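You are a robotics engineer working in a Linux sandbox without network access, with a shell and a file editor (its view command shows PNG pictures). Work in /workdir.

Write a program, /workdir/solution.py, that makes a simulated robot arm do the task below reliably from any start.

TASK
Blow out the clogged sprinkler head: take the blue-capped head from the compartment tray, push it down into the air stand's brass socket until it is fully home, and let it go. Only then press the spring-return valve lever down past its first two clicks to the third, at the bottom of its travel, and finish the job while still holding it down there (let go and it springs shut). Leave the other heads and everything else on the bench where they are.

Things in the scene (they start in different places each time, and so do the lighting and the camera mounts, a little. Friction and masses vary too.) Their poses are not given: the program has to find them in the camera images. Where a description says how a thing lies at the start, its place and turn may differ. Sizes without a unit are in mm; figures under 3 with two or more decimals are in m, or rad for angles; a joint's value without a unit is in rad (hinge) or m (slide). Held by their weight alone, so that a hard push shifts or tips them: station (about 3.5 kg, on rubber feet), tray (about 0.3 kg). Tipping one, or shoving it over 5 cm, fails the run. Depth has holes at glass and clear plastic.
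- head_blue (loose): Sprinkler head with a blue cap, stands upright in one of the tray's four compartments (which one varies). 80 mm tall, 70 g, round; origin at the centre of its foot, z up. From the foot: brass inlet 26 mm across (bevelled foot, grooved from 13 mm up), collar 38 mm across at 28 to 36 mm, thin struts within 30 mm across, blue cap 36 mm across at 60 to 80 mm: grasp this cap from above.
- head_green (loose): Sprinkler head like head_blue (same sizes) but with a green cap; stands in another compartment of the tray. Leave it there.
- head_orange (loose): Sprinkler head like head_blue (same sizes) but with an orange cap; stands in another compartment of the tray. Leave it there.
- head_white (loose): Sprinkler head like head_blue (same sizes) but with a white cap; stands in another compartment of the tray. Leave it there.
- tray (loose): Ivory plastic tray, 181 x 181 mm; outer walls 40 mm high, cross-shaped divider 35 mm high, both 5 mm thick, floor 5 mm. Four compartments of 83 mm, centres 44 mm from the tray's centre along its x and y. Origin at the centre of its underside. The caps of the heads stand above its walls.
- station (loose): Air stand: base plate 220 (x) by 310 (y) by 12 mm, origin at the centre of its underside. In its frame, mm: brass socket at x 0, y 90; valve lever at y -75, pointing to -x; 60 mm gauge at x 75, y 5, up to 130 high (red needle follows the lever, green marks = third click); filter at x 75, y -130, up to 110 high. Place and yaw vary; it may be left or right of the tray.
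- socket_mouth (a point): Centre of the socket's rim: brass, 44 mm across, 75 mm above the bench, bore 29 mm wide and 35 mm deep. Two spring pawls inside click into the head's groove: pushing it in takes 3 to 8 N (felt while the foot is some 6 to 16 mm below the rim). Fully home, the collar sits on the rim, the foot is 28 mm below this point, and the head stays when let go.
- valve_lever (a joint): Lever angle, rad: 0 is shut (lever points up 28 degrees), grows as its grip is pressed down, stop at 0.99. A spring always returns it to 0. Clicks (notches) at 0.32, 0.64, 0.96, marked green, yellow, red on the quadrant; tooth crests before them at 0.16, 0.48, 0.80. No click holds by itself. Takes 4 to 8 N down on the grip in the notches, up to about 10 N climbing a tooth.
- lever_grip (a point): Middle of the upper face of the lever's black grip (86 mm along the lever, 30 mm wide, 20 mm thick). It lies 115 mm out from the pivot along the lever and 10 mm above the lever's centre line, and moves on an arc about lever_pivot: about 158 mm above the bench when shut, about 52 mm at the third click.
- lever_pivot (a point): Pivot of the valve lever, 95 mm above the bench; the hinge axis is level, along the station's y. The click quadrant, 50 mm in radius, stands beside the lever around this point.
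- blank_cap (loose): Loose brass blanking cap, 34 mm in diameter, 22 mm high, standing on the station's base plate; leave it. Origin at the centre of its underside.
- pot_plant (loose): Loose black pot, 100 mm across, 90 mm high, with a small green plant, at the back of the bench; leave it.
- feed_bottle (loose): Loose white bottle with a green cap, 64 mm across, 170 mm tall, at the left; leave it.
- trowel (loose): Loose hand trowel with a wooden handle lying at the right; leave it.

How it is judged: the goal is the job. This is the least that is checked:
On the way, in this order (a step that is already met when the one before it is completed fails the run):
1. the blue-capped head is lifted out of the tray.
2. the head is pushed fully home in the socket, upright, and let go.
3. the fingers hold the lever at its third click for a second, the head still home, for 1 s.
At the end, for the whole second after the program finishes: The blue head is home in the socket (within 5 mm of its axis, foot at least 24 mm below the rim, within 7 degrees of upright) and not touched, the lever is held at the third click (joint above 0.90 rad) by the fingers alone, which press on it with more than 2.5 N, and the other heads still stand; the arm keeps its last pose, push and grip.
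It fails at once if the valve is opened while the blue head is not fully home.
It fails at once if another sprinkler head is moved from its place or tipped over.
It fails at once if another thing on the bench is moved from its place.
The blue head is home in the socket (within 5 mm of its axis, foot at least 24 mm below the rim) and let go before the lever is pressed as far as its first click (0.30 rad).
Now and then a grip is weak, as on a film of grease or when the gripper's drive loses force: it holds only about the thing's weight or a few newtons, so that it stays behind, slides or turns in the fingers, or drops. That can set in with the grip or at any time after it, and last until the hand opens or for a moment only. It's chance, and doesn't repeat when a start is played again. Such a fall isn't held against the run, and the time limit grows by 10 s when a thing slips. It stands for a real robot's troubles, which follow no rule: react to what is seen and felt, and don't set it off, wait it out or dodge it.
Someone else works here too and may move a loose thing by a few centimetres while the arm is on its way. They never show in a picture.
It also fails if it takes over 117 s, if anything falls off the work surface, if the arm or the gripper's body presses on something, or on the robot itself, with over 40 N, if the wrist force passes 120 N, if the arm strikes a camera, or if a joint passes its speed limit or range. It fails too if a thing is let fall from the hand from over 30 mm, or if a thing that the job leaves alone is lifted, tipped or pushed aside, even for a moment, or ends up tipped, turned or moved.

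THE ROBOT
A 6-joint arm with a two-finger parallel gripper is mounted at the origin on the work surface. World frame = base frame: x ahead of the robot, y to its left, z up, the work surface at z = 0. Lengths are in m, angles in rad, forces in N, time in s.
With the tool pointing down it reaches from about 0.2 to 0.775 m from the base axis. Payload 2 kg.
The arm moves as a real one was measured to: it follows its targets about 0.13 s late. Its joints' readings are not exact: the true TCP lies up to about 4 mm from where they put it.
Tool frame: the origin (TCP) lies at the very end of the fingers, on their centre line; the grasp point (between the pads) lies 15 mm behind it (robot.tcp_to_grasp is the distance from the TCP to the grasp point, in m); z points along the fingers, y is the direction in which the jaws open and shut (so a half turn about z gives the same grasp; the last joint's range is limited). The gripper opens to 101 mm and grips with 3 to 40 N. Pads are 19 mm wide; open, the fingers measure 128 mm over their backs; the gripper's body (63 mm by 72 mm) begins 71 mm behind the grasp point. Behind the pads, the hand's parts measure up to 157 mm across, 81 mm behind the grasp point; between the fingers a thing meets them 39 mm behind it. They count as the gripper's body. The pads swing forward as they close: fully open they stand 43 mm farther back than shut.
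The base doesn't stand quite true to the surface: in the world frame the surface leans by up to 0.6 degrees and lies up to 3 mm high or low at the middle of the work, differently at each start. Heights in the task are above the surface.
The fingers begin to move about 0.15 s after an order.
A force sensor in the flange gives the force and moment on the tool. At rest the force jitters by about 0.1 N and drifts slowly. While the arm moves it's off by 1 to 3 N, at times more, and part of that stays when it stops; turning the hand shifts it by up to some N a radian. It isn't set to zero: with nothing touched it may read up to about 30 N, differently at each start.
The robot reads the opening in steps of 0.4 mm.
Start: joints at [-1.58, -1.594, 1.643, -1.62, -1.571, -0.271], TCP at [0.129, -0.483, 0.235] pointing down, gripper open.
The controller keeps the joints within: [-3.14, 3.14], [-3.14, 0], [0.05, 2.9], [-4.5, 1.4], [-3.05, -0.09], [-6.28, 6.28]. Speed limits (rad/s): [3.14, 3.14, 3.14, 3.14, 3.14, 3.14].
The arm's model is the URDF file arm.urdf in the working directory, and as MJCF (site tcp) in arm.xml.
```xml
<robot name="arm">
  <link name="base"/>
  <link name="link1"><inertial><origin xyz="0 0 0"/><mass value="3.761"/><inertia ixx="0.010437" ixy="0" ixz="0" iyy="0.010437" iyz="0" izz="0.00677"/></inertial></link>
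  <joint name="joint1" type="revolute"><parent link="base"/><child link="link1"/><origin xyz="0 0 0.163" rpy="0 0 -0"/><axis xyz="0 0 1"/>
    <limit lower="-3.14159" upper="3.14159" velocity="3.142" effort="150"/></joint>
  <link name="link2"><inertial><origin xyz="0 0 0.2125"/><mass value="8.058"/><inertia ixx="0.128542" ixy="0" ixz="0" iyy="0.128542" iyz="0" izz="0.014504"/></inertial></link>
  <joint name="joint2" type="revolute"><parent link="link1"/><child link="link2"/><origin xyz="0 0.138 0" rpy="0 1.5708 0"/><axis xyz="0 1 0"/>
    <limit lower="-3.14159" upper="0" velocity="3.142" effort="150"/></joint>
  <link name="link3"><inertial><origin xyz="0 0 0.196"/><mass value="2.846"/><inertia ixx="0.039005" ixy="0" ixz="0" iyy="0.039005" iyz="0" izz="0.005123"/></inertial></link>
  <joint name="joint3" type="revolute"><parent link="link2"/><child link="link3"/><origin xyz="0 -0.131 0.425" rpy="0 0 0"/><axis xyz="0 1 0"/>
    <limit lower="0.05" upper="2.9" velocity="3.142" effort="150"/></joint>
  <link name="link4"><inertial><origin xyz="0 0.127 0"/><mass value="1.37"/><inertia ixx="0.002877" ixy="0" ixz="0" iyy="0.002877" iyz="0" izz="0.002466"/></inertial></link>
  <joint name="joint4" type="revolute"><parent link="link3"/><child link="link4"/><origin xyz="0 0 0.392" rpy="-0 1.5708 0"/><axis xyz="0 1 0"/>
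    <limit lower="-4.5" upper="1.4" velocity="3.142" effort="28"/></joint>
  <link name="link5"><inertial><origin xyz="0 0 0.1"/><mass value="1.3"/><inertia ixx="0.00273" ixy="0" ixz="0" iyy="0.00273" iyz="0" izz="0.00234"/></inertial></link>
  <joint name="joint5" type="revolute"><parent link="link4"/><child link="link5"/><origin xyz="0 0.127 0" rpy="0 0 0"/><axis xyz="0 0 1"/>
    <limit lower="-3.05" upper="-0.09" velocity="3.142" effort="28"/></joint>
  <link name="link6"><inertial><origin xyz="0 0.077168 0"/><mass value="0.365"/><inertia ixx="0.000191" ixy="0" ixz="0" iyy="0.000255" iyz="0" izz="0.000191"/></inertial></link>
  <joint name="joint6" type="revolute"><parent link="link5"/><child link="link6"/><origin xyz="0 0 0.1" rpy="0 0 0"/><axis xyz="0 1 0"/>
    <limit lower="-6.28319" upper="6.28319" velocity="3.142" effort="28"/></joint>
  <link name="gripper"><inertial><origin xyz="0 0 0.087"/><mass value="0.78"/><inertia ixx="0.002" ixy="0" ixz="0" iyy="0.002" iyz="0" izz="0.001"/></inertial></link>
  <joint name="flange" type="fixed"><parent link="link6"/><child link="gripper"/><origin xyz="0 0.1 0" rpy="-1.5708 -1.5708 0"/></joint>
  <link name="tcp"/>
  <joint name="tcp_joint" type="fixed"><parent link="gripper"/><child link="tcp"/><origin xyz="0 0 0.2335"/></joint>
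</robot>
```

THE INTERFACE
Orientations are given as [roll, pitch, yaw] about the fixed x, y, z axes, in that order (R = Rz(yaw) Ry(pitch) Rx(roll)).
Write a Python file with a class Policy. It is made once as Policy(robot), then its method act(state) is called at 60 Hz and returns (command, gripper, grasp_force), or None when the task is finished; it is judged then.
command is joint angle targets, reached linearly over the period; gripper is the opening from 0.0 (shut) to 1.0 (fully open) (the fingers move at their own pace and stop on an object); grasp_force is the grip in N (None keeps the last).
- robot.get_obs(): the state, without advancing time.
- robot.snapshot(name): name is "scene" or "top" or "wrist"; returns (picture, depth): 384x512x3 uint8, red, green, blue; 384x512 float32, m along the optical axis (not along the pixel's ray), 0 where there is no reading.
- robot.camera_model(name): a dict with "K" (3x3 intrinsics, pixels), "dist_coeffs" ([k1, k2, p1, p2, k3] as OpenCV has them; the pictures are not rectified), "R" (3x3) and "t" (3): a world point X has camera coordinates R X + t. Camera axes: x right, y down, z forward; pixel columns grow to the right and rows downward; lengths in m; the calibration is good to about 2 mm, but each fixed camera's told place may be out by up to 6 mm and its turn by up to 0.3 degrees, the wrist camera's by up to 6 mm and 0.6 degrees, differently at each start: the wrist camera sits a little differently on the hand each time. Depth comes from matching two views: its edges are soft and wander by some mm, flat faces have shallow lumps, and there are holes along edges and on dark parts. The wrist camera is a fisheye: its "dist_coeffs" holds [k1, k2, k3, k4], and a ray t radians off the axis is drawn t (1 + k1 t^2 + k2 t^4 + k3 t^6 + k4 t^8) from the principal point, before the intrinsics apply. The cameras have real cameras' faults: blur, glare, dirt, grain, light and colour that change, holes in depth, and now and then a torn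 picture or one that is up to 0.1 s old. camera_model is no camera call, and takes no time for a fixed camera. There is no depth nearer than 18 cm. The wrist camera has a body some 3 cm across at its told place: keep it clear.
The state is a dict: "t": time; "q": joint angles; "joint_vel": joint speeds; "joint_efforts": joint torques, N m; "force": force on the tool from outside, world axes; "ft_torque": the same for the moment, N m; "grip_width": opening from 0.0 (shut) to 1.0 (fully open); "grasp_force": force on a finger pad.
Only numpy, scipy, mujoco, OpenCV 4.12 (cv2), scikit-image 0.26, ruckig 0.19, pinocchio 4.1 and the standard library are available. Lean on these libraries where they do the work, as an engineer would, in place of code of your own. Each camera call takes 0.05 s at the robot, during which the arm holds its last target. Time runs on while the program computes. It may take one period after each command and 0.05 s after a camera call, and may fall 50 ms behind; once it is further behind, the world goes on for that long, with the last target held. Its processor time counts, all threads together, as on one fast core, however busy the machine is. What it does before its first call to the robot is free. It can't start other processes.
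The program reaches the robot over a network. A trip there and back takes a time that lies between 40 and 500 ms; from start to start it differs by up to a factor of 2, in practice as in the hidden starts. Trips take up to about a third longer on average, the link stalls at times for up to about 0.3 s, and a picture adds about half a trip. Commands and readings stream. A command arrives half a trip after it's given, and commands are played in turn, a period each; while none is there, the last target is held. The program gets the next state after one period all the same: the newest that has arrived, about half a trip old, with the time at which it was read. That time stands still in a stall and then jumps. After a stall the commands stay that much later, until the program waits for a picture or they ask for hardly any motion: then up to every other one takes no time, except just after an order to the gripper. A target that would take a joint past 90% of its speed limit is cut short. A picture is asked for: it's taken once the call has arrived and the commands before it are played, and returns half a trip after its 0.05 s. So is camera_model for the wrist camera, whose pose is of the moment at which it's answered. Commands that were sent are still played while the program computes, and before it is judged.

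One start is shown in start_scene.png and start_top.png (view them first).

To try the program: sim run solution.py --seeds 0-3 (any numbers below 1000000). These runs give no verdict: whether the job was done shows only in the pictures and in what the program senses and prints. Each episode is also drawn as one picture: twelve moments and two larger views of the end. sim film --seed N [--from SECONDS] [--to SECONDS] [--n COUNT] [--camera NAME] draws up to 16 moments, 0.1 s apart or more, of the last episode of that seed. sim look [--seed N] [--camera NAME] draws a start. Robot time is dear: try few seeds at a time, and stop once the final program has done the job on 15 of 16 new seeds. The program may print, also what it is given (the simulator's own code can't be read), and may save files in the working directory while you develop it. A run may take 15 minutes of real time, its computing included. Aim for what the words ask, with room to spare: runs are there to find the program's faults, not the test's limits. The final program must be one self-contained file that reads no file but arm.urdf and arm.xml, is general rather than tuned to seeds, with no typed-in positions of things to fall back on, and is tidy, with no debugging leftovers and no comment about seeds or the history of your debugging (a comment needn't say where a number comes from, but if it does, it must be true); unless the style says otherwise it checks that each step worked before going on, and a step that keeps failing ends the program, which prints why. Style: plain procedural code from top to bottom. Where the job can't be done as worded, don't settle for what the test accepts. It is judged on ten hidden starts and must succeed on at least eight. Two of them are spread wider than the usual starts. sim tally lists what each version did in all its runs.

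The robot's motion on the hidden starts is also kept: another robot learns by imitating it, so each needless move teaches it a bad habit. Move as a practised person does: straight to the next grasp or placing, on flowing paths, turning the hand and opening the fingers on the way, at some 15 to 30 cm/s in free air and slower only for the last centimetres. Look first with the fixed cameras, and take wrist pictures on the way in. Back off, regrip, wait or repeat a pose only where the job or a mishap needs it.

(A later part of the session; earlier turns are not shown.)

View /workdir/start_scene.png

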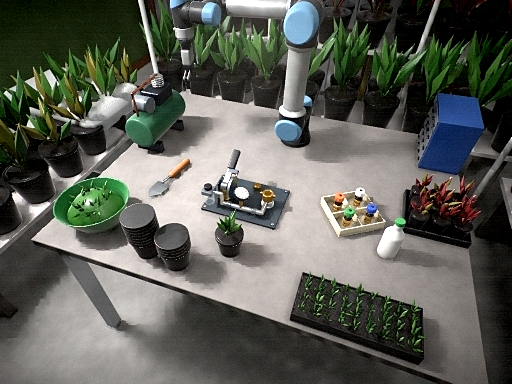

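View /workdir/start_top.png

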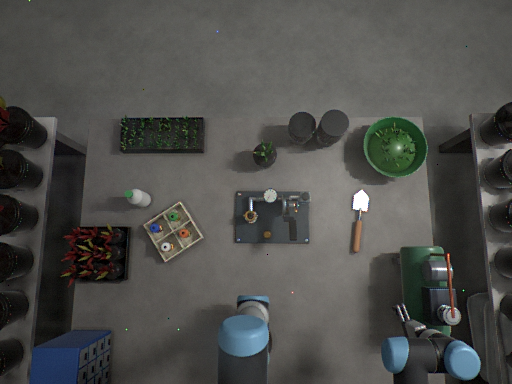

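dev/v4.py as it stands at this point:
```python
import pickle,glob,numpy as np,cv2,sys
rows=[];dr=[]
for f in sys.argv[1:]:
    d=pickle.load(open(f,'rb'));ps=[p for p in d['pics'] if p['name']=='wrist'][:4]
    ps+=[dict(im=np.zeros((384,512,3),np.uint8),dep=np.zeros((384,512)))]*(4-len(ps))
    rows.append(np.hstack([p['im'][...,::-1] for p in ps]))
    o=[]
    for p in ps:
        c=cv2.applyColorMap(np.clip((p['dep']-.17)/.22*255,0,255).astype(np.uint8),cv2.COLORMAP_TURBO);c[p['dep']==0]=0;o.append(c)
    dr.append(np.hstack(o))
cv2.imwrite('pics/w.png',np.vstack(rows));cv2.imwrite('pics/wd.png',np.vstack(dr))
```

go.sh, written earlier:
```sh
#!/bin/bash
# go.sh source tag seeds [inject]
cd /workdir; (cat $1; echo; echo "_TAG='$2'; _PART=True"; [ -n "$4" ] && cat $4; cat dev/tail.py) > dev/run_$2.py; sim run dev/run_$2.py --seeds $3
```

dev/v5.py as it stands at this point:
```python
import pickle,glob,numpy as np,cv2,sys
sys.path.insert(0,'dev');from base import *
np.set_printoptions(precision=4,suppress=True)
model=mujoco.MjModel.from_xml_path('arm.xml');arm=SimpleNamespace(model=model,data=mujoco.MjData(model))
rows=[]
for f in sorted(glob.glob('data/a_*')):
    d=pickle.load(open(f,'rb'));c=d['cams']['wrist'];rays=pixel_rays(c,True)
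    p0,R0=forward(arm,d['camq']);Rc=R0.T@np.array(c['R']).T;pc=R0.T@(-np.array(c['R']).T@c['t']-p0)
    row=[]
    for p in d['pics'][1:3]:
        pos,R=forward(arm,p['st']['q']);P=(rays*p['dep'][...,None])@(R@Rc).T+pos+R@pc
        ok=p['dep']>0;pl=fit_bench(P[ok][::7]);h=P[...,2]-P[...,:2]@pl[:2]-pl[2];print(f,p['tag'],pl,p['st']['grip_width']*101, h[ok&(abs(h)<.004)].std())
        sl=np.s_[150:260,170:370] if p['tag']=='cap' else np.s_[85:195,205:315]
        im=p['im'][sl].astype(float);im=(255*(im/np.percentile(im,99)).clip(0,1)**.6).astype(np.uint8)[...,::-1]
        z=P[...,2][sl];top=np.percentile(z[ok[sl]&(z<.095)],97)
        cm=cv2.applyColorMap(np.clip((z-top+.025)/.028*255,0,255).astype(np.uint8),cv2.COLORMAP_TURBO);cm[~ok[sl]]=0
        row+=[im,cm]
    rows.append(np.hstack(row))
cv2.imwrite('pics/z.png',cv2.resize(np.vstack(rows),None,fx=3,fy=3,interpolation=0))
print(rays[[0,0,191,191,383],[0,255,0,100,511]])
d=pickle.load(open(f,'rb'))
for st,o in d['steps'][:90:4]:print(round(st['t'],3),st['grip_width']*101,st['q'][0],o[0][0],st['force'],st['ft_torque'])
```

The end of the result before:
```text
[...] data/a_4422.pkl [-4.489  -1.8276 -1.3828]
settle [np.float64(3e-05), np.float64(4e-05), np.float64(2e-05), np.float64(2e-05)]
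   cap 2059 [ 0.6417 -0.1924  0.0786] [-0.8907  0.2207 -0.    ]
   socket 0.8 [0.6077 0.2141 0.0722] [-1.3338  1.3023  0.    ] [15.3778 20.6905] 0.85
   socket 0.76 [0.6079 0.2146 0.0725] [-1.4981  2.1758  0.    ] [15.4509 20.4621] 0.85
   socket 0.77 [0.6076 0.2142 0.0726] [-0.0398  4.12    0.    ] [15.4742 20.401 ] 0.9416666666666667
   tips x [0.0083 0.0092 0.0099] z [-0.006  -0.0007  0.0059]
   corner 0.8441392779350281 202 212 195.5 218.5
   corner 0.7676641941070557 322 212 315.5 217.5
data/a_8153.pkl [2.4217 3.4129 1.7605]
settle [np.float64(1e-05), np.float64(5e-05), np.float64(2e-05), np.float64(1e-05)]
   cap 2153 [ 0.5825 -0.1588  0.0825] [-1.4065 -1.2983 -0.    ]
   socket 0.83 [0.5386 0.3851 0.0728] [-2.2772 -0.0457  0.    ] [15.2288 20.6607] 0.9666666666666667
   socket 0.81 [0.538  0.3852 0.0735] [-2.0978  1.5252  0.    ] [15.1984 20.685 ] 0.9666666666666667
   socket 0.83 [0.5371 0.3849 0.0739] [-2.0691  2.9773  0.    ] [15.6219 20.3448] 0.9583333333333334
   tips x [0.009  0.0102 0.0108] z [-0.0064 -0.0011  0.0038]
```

```bash
cd /workdir; cat > dev/job2.py <<'E'

def mean_force(arm, seconds):
    f = []
    for c in hold(arm, seconds):
        yield c
        f.append(arm.state['force'])
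    return np.mean(f, axis=0)

def look(arm):
    yield from hold(arm, .25)
    im, dep = arm.robot.snapshot('wrist')
    arm.state = arm.robot.get_obs()
    return im, dep, arm.state['q']

def job(arm):
    np.set_printoptions(precision=4,suppress=True)
    r = arm.robot
    c = r.camera_model('top'); im, dep = r.snapshot('top')
    set_up_wrist_camera(arm, r.camera_model('wrist'), arm.q)
    P = (pixel_rays(c, False) * dep[..., None] - c['t']) @ np.array(c['R'])
    ok = (dep > 0) & (P[..., 0] > .15) & (P[..., 0] < .85) & (abs(P[..., 1]) < .6)
    p = P[ok]; col = im[ok].astype(float)
    pl = fit_bench(p); p[:, 2] -= p[:, :2] @ pl[:2] + pl[2]
    st = find_station(p)
    b = p[(blueness(col) > .2) & (abs(p[:, 2] - .075) < .02)]
    cap = np.r_[np.median(b[:, :2], axis=0), .08]
    print(st, cap, len(b))
    arm.opening = .065
    R = pointing_down(st[2])
    yield from glide(arm, [np.r_[cap[:2], .25], cap + .03 * UP], R)
    pic = yield from look(arm)
    arm.wrist.pos += mount_error(arm, pic[1], .0649)
    cap = find_cap(wrist_view(arm, *pic), cap)
    yield from glide(arm, [cap + .01 * UP, cap - .029 * UP], R, .12)
    yield from hold(arm, .05)
    arm.opening = 0.0
    yield from hold(arm, 1.2)
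    print('grip', arm.state['grip_width'] * 101, arm.state['grasp_force'])
    S = np.r_[st[:2], 0] + turn(st[2]) @ [0, .09, .075]
    L = S + .09 * UP - .03 * R[:, 0]
    yield from glide(arm, [np.r_[cap[:2], .29], np.r_[L[:2], .29], L], R)
    pic = yield from look(arm)
    v = wrist_view(arm, *pic)
    S = find_socket(arm, v, S)
    dot = find_dot(v, v.tool_pos + .029 * UP)
    print('held dot', (dot - v.tool_pos) @ R * 1000)
    yield from glide(arm, [S + .08 * UP, S + .056 * UP], R, .1)
    yield from hold(arm, .7)
    f0 = yield from mean_force(arm, .2)
    while arm.state['force'][2] - f0[2] < 14 and arm.pos[2] > S[2] + .016:
        yield command(arm, arm.pos - UP * PERIOD * (.012 if arm.pos[2] > S[2] + .026 else .003), R)
    yield from hold(arm, .7)
    print('home', (arm.pos - S) * 1000, arm.state['force'] - f0)
    arm.opening = .06
    yield from hold(arm, .5)
    pivot = S + turn(st[2]) @ [.039, -.165, .02]
    def tip(a, lift=0):
        e = .4887 - a
        return pivot + turn(st[2]) @ [-.115 * np.cos(e) + .01 * np.sin(e), 0, .115 * np.sin(e) + .01 * np.cos(e) + .0095 * abs(np.tan(e)) + lift]
    yield from glide(arm, [np.r_[S[:2], .21]], R)
    arm.opening = 0
    yield from glide(arm, [tip(0, .05), tip(0, .03)], R)
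    pic = yield from look(arm)
    v = wrist_view(arm, *pic)
    print('seated', (find_cap(v, S + .052 * UP) - S) * 1000)
    yield from glide(arm, [tip(0, .006)], R, .05)
    f0 = arm.state['force']; a = -.05
    while a < 1.06 and arm.state['force'][2] - f0[2] < 18:
        a += PERIOD * (.25 if a < .9 else .03)
        yield command(arm, tip(a), R)
    yield from hold(arm, 1.5)
    print('lever', a, arm.state['force'] - f0)
    r.log['S'] = S; r.log['pivot'] = pivot; r.log['yaw'] = st[2]
    yield from look(arm)
E
cat dev/base.py dev/vis.py dev/job2.py > dev/p2.py; dev/go.sh dev/p2.py b 0-2
```

```text
seed 0: ran (33.66 s, 0.32 s of it while the program computed)
  peaks (forces smoothed over 0.04 s; joint_speed as a share of its limit): {'wrist_N': 52.43, 'joint_speed': 0.3}
  printed:
    [ 0.6548 -0.1206 -0.2435] [0.4493 0.2473 0.08  ] 55
       corner 0.9213514924049377 202 212 205.5 220.5
       corner 0.8846160769462585 322 212 327.5 219.5
       cap 2207 [0.4404 0.2539 0.0852] [-2.7754  0.1218  0.    ]
    grip 34.83898809523809 22.28929209423969
       socket 0.89 [ 0.6737 -0.0295  0.0739] [-1.4954  0.7217  0.    ] [14.9749 20.9881] 0.9333333333333333
    held dot [  0.2886   0.5792 -29.    ]
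    home [ 0.  0. 20.] [-6.3352 -3.0755 25.3753]
       cap 2322 [ 0.6721 -0.0373  0.1279] [ 1.3851  6.5196 -0.    ]
    seated [-0.2071 -1.3195 54.0247]
    lever 1.0216666666666518 [-29.3412  13.2218  41.0277]
    log data/b_1668.pkl
seed 1: ran (33.99 s, 0.3 s of it while the program computed)
  peaks (forces smoothed over 0.04 s; joint_speed as a share of its limit): {'wrist_N': 46.17, 'joint_speed': 0.2}
  printed:
    [0.5559 0.3037 0.2287] [ 0.5734 -0.148   0.08  ] 81
       corner 0.888242244720459 202 212 194.5 219.5
       corner 0.7334830164909363 322 212 315.5 219.5
       cap 2136 [ 0.5829 -0.159   0.081 ] [-1.608  -1.2454 -0.    ]
    grip 35.57244047619047 12.874879984301515
       socket 0.8 [0.5387 0.3849 0.0713] [-1.9912 -0.1547  0.    ] [15.4219 20.4774] 0.9
    held dot [ -0.2727   0.7324 -29.    ]
    home [ 0.    0.   15.95] [ 0.0962 -0.4132  0.6015]
       cap 1145 [0.536  0.3759 0.1247] [1.1004 6.3209 0.    ]
    seated [-1.561  -2.7008 53.3547]
    lever 0.9986666666666543 [-26.0443  -4.8916  37.3458]
    log data/b_8153.pkl
seed 2: ran (35.89 s, 0.32 s of it while the program computed)
  peaks (forces smoothed over 0.04 s; joint_speed as a share of its limit): {'wrist_N': 60.99, 'joint_speed': 0.26}
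  printed:
    [ 0.5265 -0.2598 -0.2151] [0.5501 0.2312 0.08  ] 102
       corner 0.875586986541748 202 212 205.5 219.5
       corner 0.9213514924049377 322 212 324.5 220.5
       cap 1926 [0.5411 0.2419 0.0827] [-1.832  -0.4409 -0.    ]
    grip 34.83898809523809 22.630504934495548
       socket 0.85 [ 0.5392 -0.1705  0.07  ] [-1.102   0.1488  0.    ] [15.0648 21.0366] 0.925
    held dot [ -0.9014   0.3502 -29.    ]
    home [ 0.   0.  19.9] [-4.4861  3.8488 31.2781]
       cap 1998 [ 0.5392 -0.1763  0.1221] [-0.0985  3.7916 -0.    ]
    seated [-0.1339 -2.073  52.0495]
    lever 1.0341666666666505 [-31.7393  21.5709  48.3307]
    log data/b_5058.pkl
seed 0 drawn, picture: /workdir/pics/film_15_0.png
seed 1 drawn, picture: /workdir/pics/film_15_1.png
seed 2 drawn, picture: /workdir/pics/film_15_2.png
3 run
```

```bash
cd /workdir; python3 -c "import matplotlib" ; cat > dev/plot.py <<'E'
import pickle,sys
exec(open('dev/base.py').read())
model=mujoco.MjModel.from_xml_path('arm.xml');arm=SimpleNamespace(model=model,data=mujoco.MjData(model))
rows=[]
for f in sys.argv[1:]:
    d=pickle.load(open(f,'rb'));S=[s for s,o in d['steps']]
    t=np.array([s['t'] for s in S]);F=np.array([s['force'] for s in S]);z=np.array([forward(arm,s['q'])[0][2] for s in S])
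    k=d['pics'][[p['name'] for p in d['pics']].index('wrist')]['k'];F=F-F[k+2];t0=t[k]
    im=np.full((450,1900,3),255,np.uint8);X=lambda t:(t-t0)/(S[-1]['t']-t0)*1850+40
    for v in range(-10,50,5):cv2.line(im,(0,360-v*7),(1900,360-v*7),(220,)*3 if v else (120,)*3);cv2.putText(im,str(v),(0,360-v*7),0,.4,(0,0,0))
    for s in range(int(t0),int(t[-1])+1):cv2.line(im,(int(X(s)),0),(int(X(s)),450),(230,)*3);cv2.putText(im,str(s),(int(X(s)),445),0,.4,(0,0,0))
    for y,c in((F[:,0],(0,0,255)),(F[:,1],(0,170,0)),(F[:,2],(255,0,0)),(z*200,(0,0,0)),(np.array([s['grasp_force'] for s in S]),(200,0,200)),(np.array([s['grip_width']*101 for s in S]),(0,160,230))):
        cv2.polylines(im,[np.c_[X(t),360-y*7].astype(np.int32)],False,c,1,cv2.LINE_AA)
    cv2.putText(im,f,(60,15),0,.5,(0,0,0));rows.append(im)
cv2.imwrite('pics/f.png',np.vstack(rows))
E
python3 dev/plot.py data/b_1668.pkl data/b_8153.pkl data/b_5058.pkl; python3 dev/v4.py data/b_1668.pkl data/b_8153.pkl data/b_5058.pkl
```

View /workdir/pics/f.png

View /workdir/pics/w.png

View /workdir/pics/film_15_1.png

```text
Traceback (most recent call last):
  File "<string>", line 1, in <module>
    import matplotlib
ModuleNotFoundError: No module named 'matplotlib'
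```

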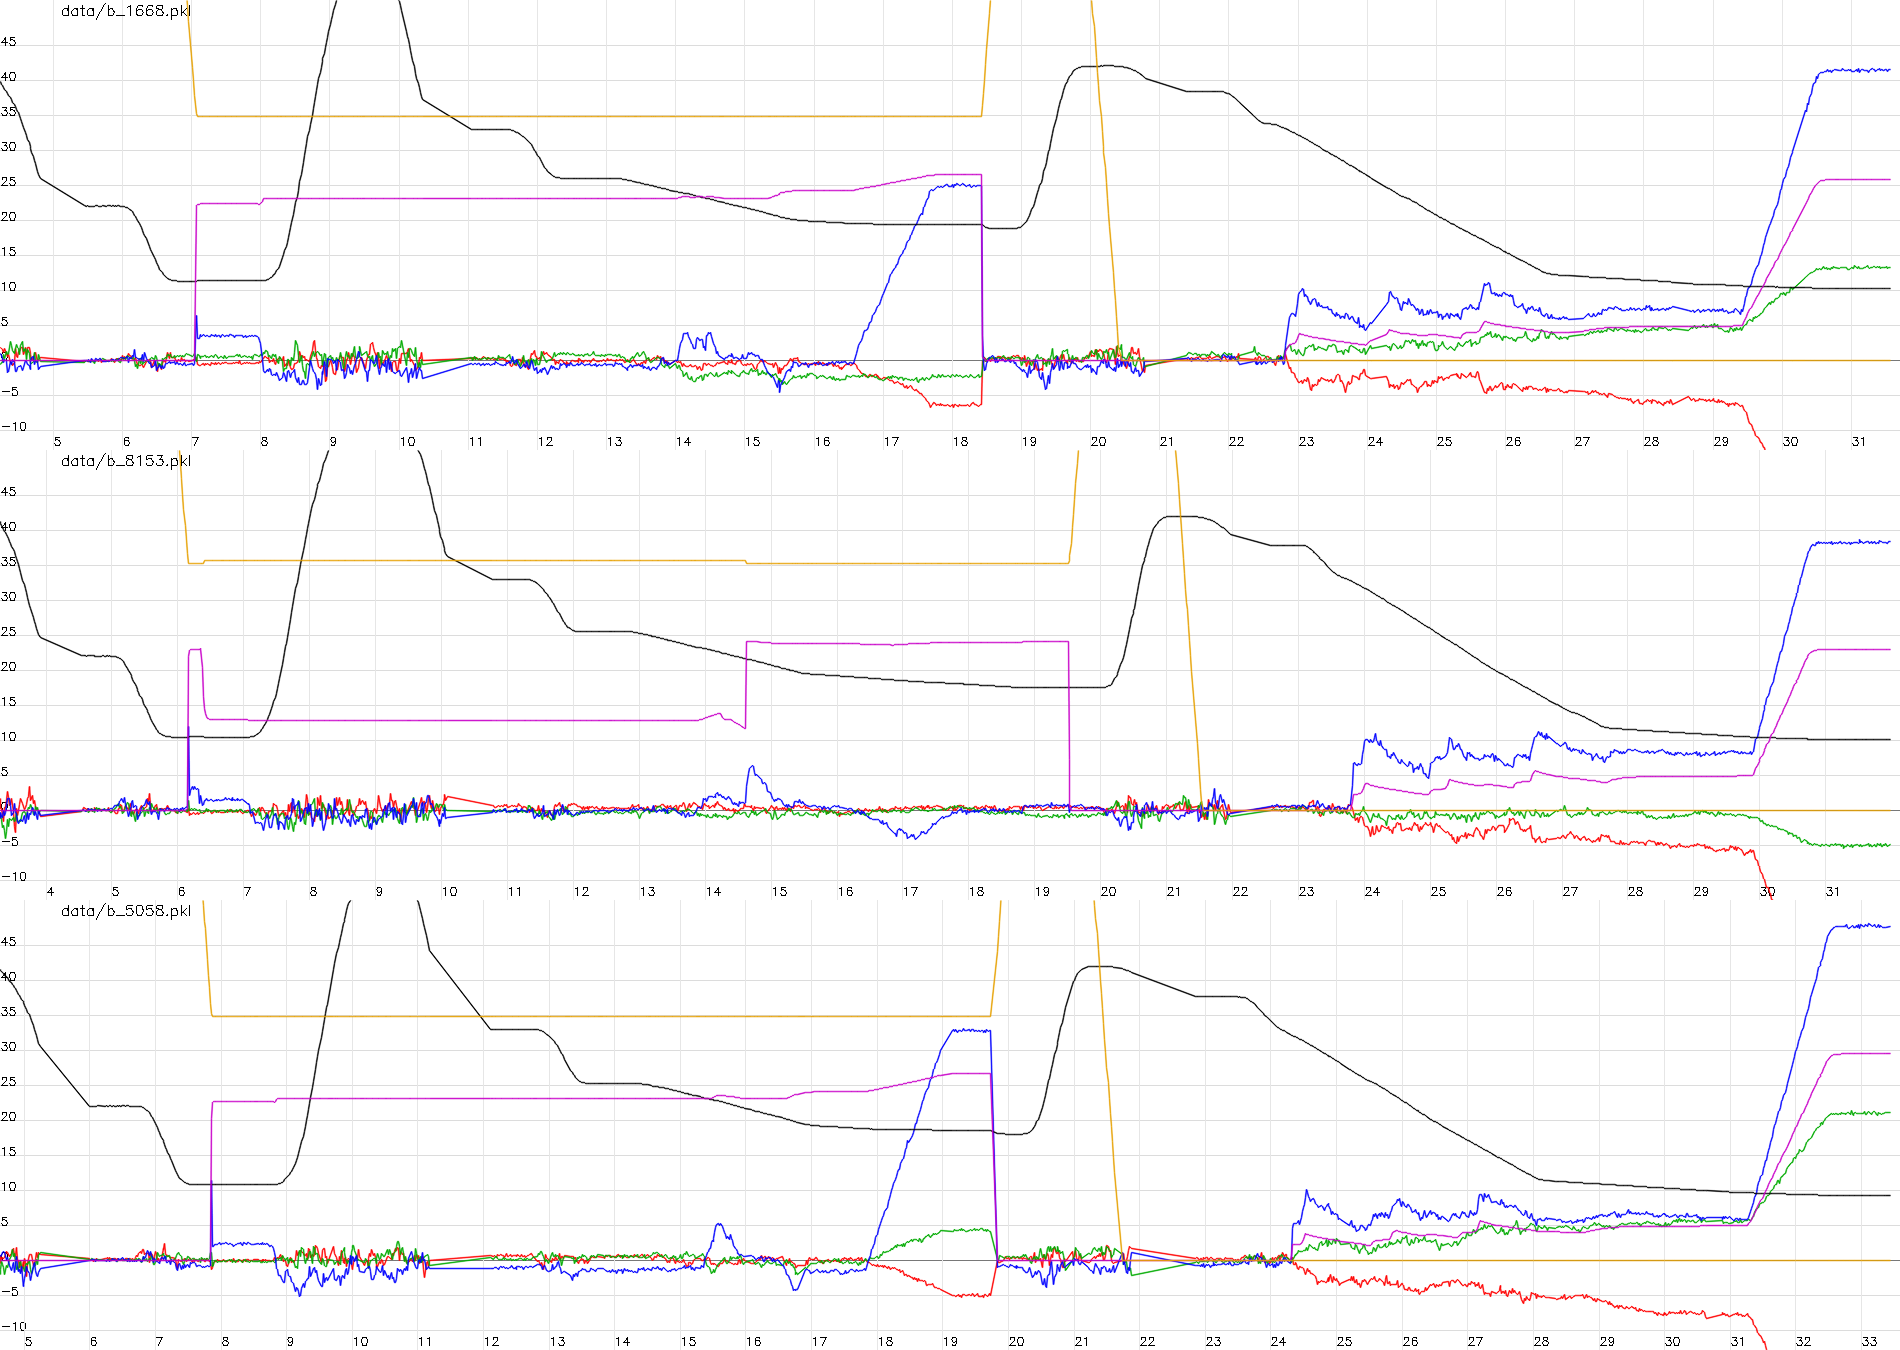

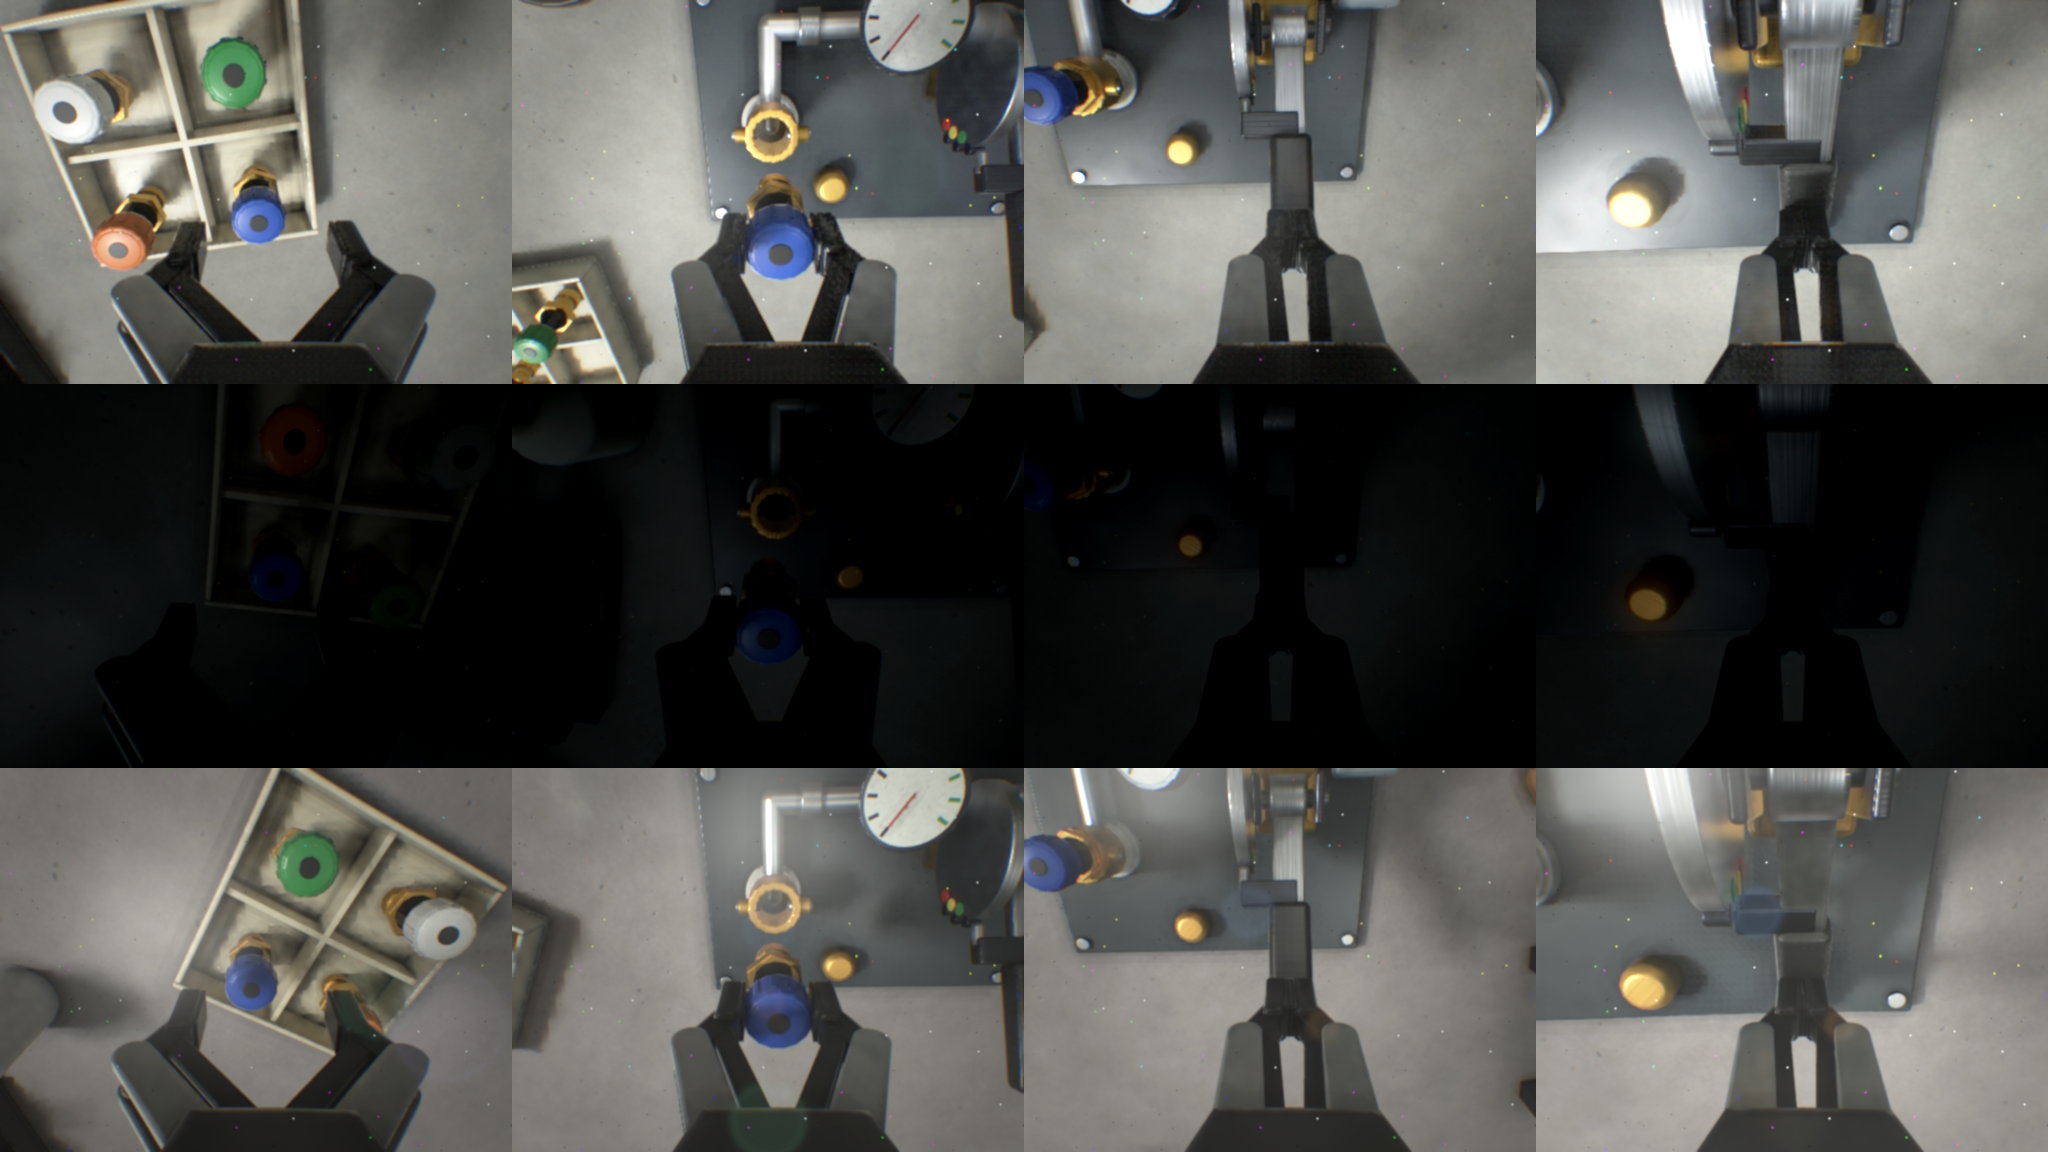

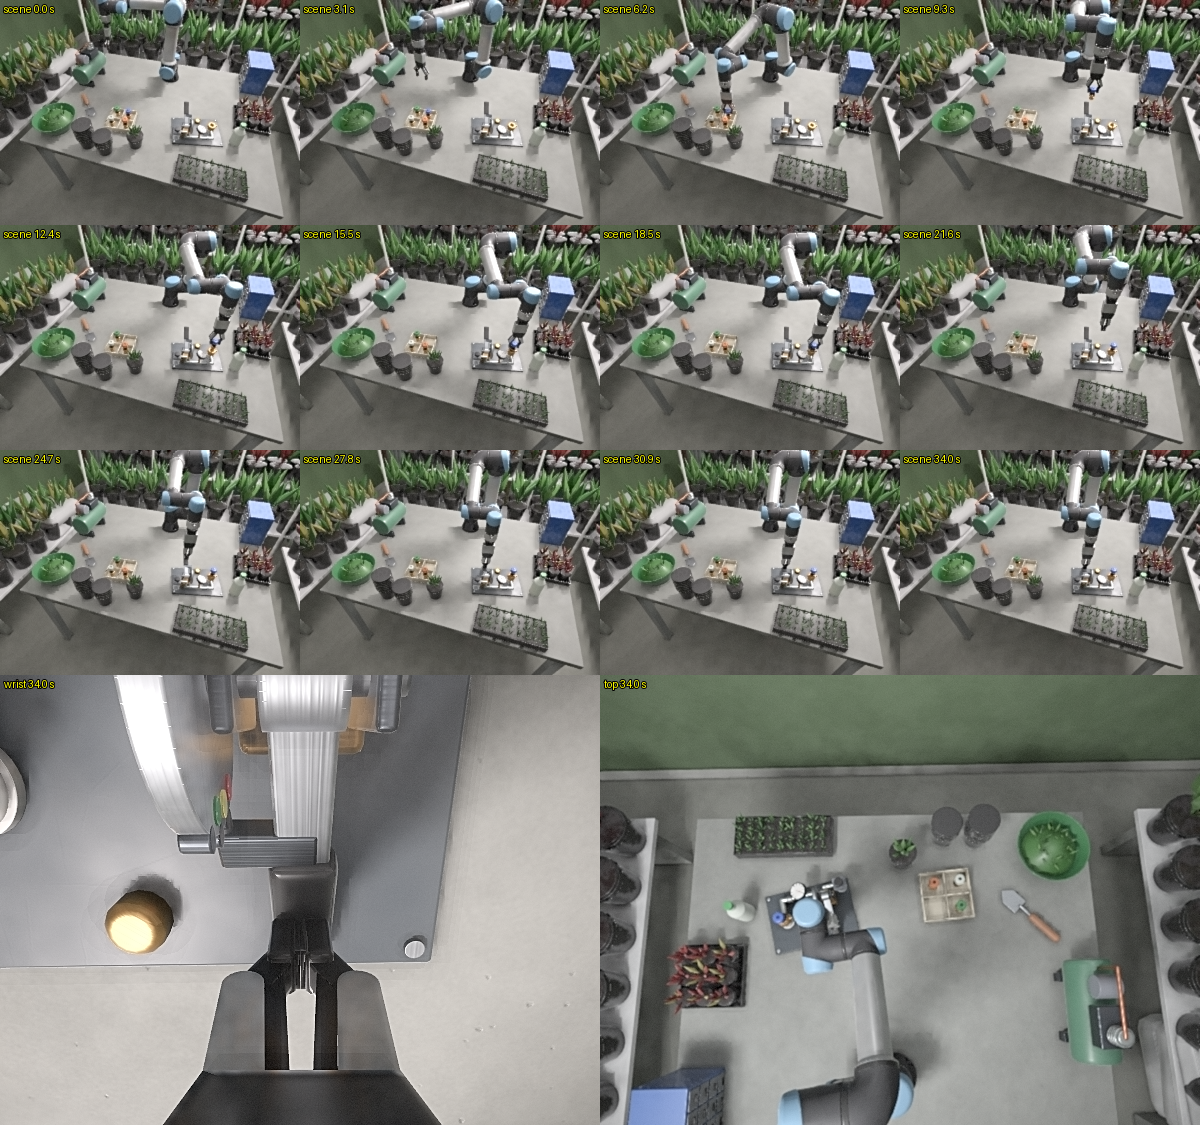

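```bash
cd /workdir; cat > dev/v7.py <<'E'
import pickle,glob,sys
exec(open('dev/base.py').read()+open('dev/vis.py').read())
np.set_printoptions(precision=4,suppress=True)
model=mujoco.MjModel.from_xml_path('arm.xml');arm=SimpleNamespace(model=model,data=mujoco.MjData(model))
rows=[]
for f in sorted(glob.glob('data/b_*')):
    d=pickle.load(open(f,'rb'));set_up_wrist_camera(arm,d['cams']['wrist'],d['camq']);P=d['pics']
    arm.wrist.pos+=mount_error(arm,P[1]['dep'],.0649)
    V=[wrist_view(arm,p['im'],p['dep'],p['st']['q']) for p in P[1:]]
    v=V[1];T=(v.points-v.tool_pos)@v.tool_rot
    sl=np.s_[160:290,215:315]
    im=P[2]['im'][sl].astype(float);im=(255*(im/np.percentile(im,99)).clip(0,1)**.6).astype(np.uint8)[...,::-1]
    cm=cv2.applyColorMap(np.clip((T[...,2][sl]+.03)/.1*255,0,255).astype(np.uint8),cv2.COLORMAP_TURBO);cm[~v.valid[sl]]=0
    a=cv2.resize(np.hstack([im,cm]),None,fx=4,fy=4,interpolation=0)
    outs=[a]
    c=find_cap(V[0],V[0].tool_pos-.03*UP)
    for t in (T[v.valid],(V[0].points[V[0].valid]-c)@v.tool_rot-[0,0,.029]):
        pr=np.zeros((520,400,3),np.uint8)
        for r,z0,z1 in((13,0,28),(19,28,36),(15,36,60),(18,60,80)):cv2.rectangle(pr,(200-r*5,(80-z0)*5+40),(200+r*5,(80-z1)*5+40),(0,120,0))
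        for q in t[(abs(t[:,1])<.005)]:cv2.circle(pr,(int(200+q[0]*5000),int(40+(q[2]+.029)*5000)),1,(255,255,255),-1)
        outs.append(pr)
    rows.append(np.hstack(outs))
    S=[s for s,o in d['steps'][P[3]['k']:]];g=np.array([s['grasp_force'] for s in S])
    pos=np.array([(forward(arm,s['q'])[0]-d['pivot'])@turn(d['yaw']) for s in S]);k=np.nonzero(g<5.3)[0][-1]
    print(f,'first',pos[np.argmax(g>.5)],'stop',pos[k],pos[k]@[-np.sin(.5013),0,np.cos(.5013)])
    v=V[2];l=(v.points[v.valid]-d['pivot'])@turn(d['yaw']);l=l[(l[:,0]<-.07)&(l[:,2]>.04)&(abs(l[:,1])<.03)&(l[:,2]<.08)]
    print(np.percentile(l[:,1],[3,97]),np.median(l@[np.sin(.4887),0,np.cos(.4887)]))
cv2.imwrite('pics/z.png',np.vstack(rows))
E
python3 dev/v7.py | grep -v '^   '
```

View /workdir/pics/z.png

```text
data/b_1668.pkl first [-0.0954 -0.      0.0712] stop [-0.1062  0.0003 -0.041 ] 0.015098567136653803
[-0.0156  0.0114] 0.010477837837419917
data/b_5058.pkl first [-0.0956 -0.      0.0707] stop [-0.1061  0.0003 -0.0421] 0.014111609925815035
[-0.0158  0.0115] 0.0106565478489872
data/b_8153.pkl first [-0.0953 -0.      0.0716] stop [-0.1067  0.0001 -0.0393] 0.01680125872485248
[-0.0147  0.0123] 0.011423523310103156
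```

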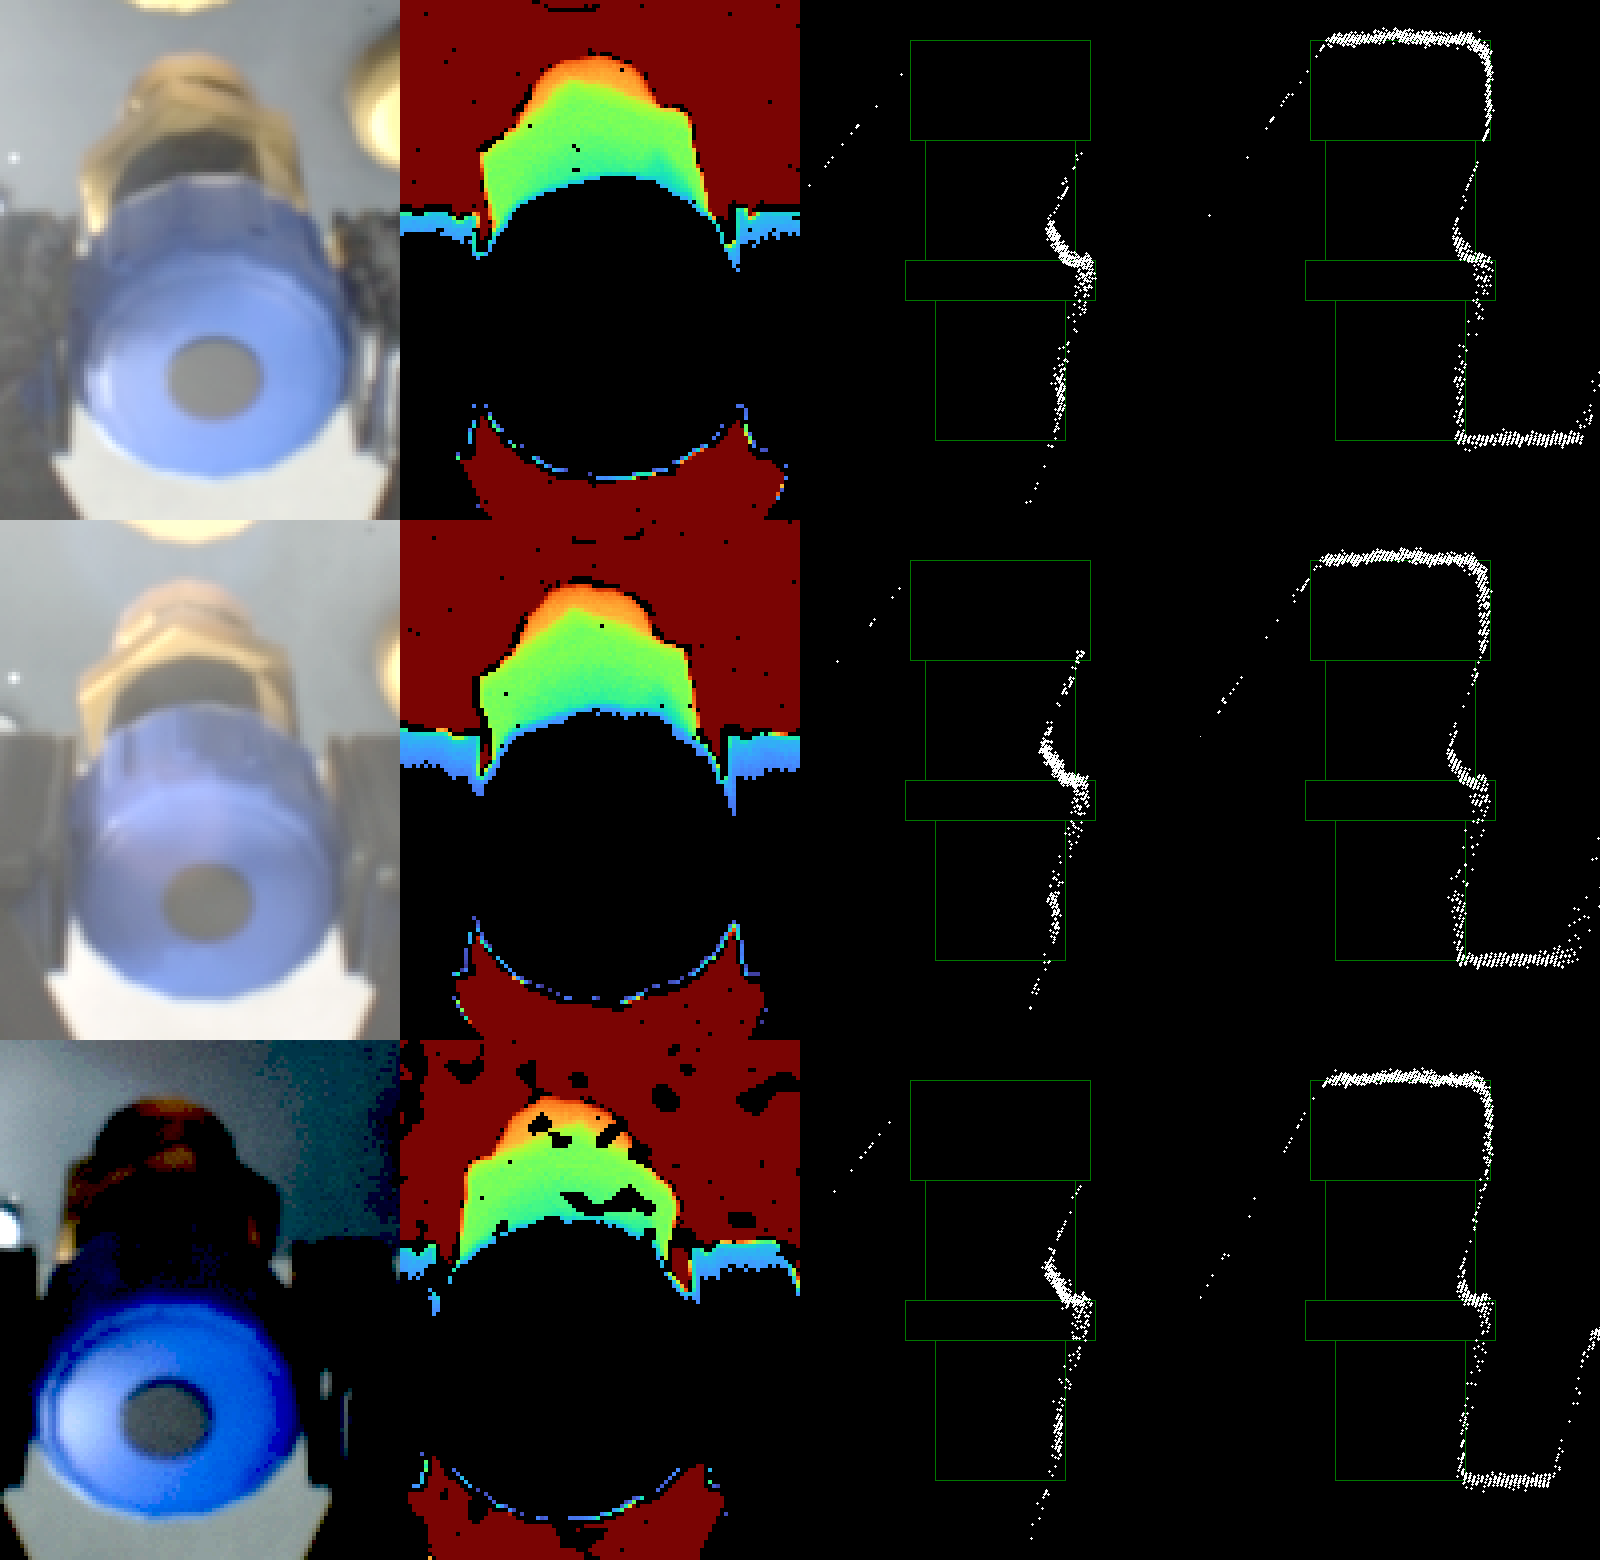

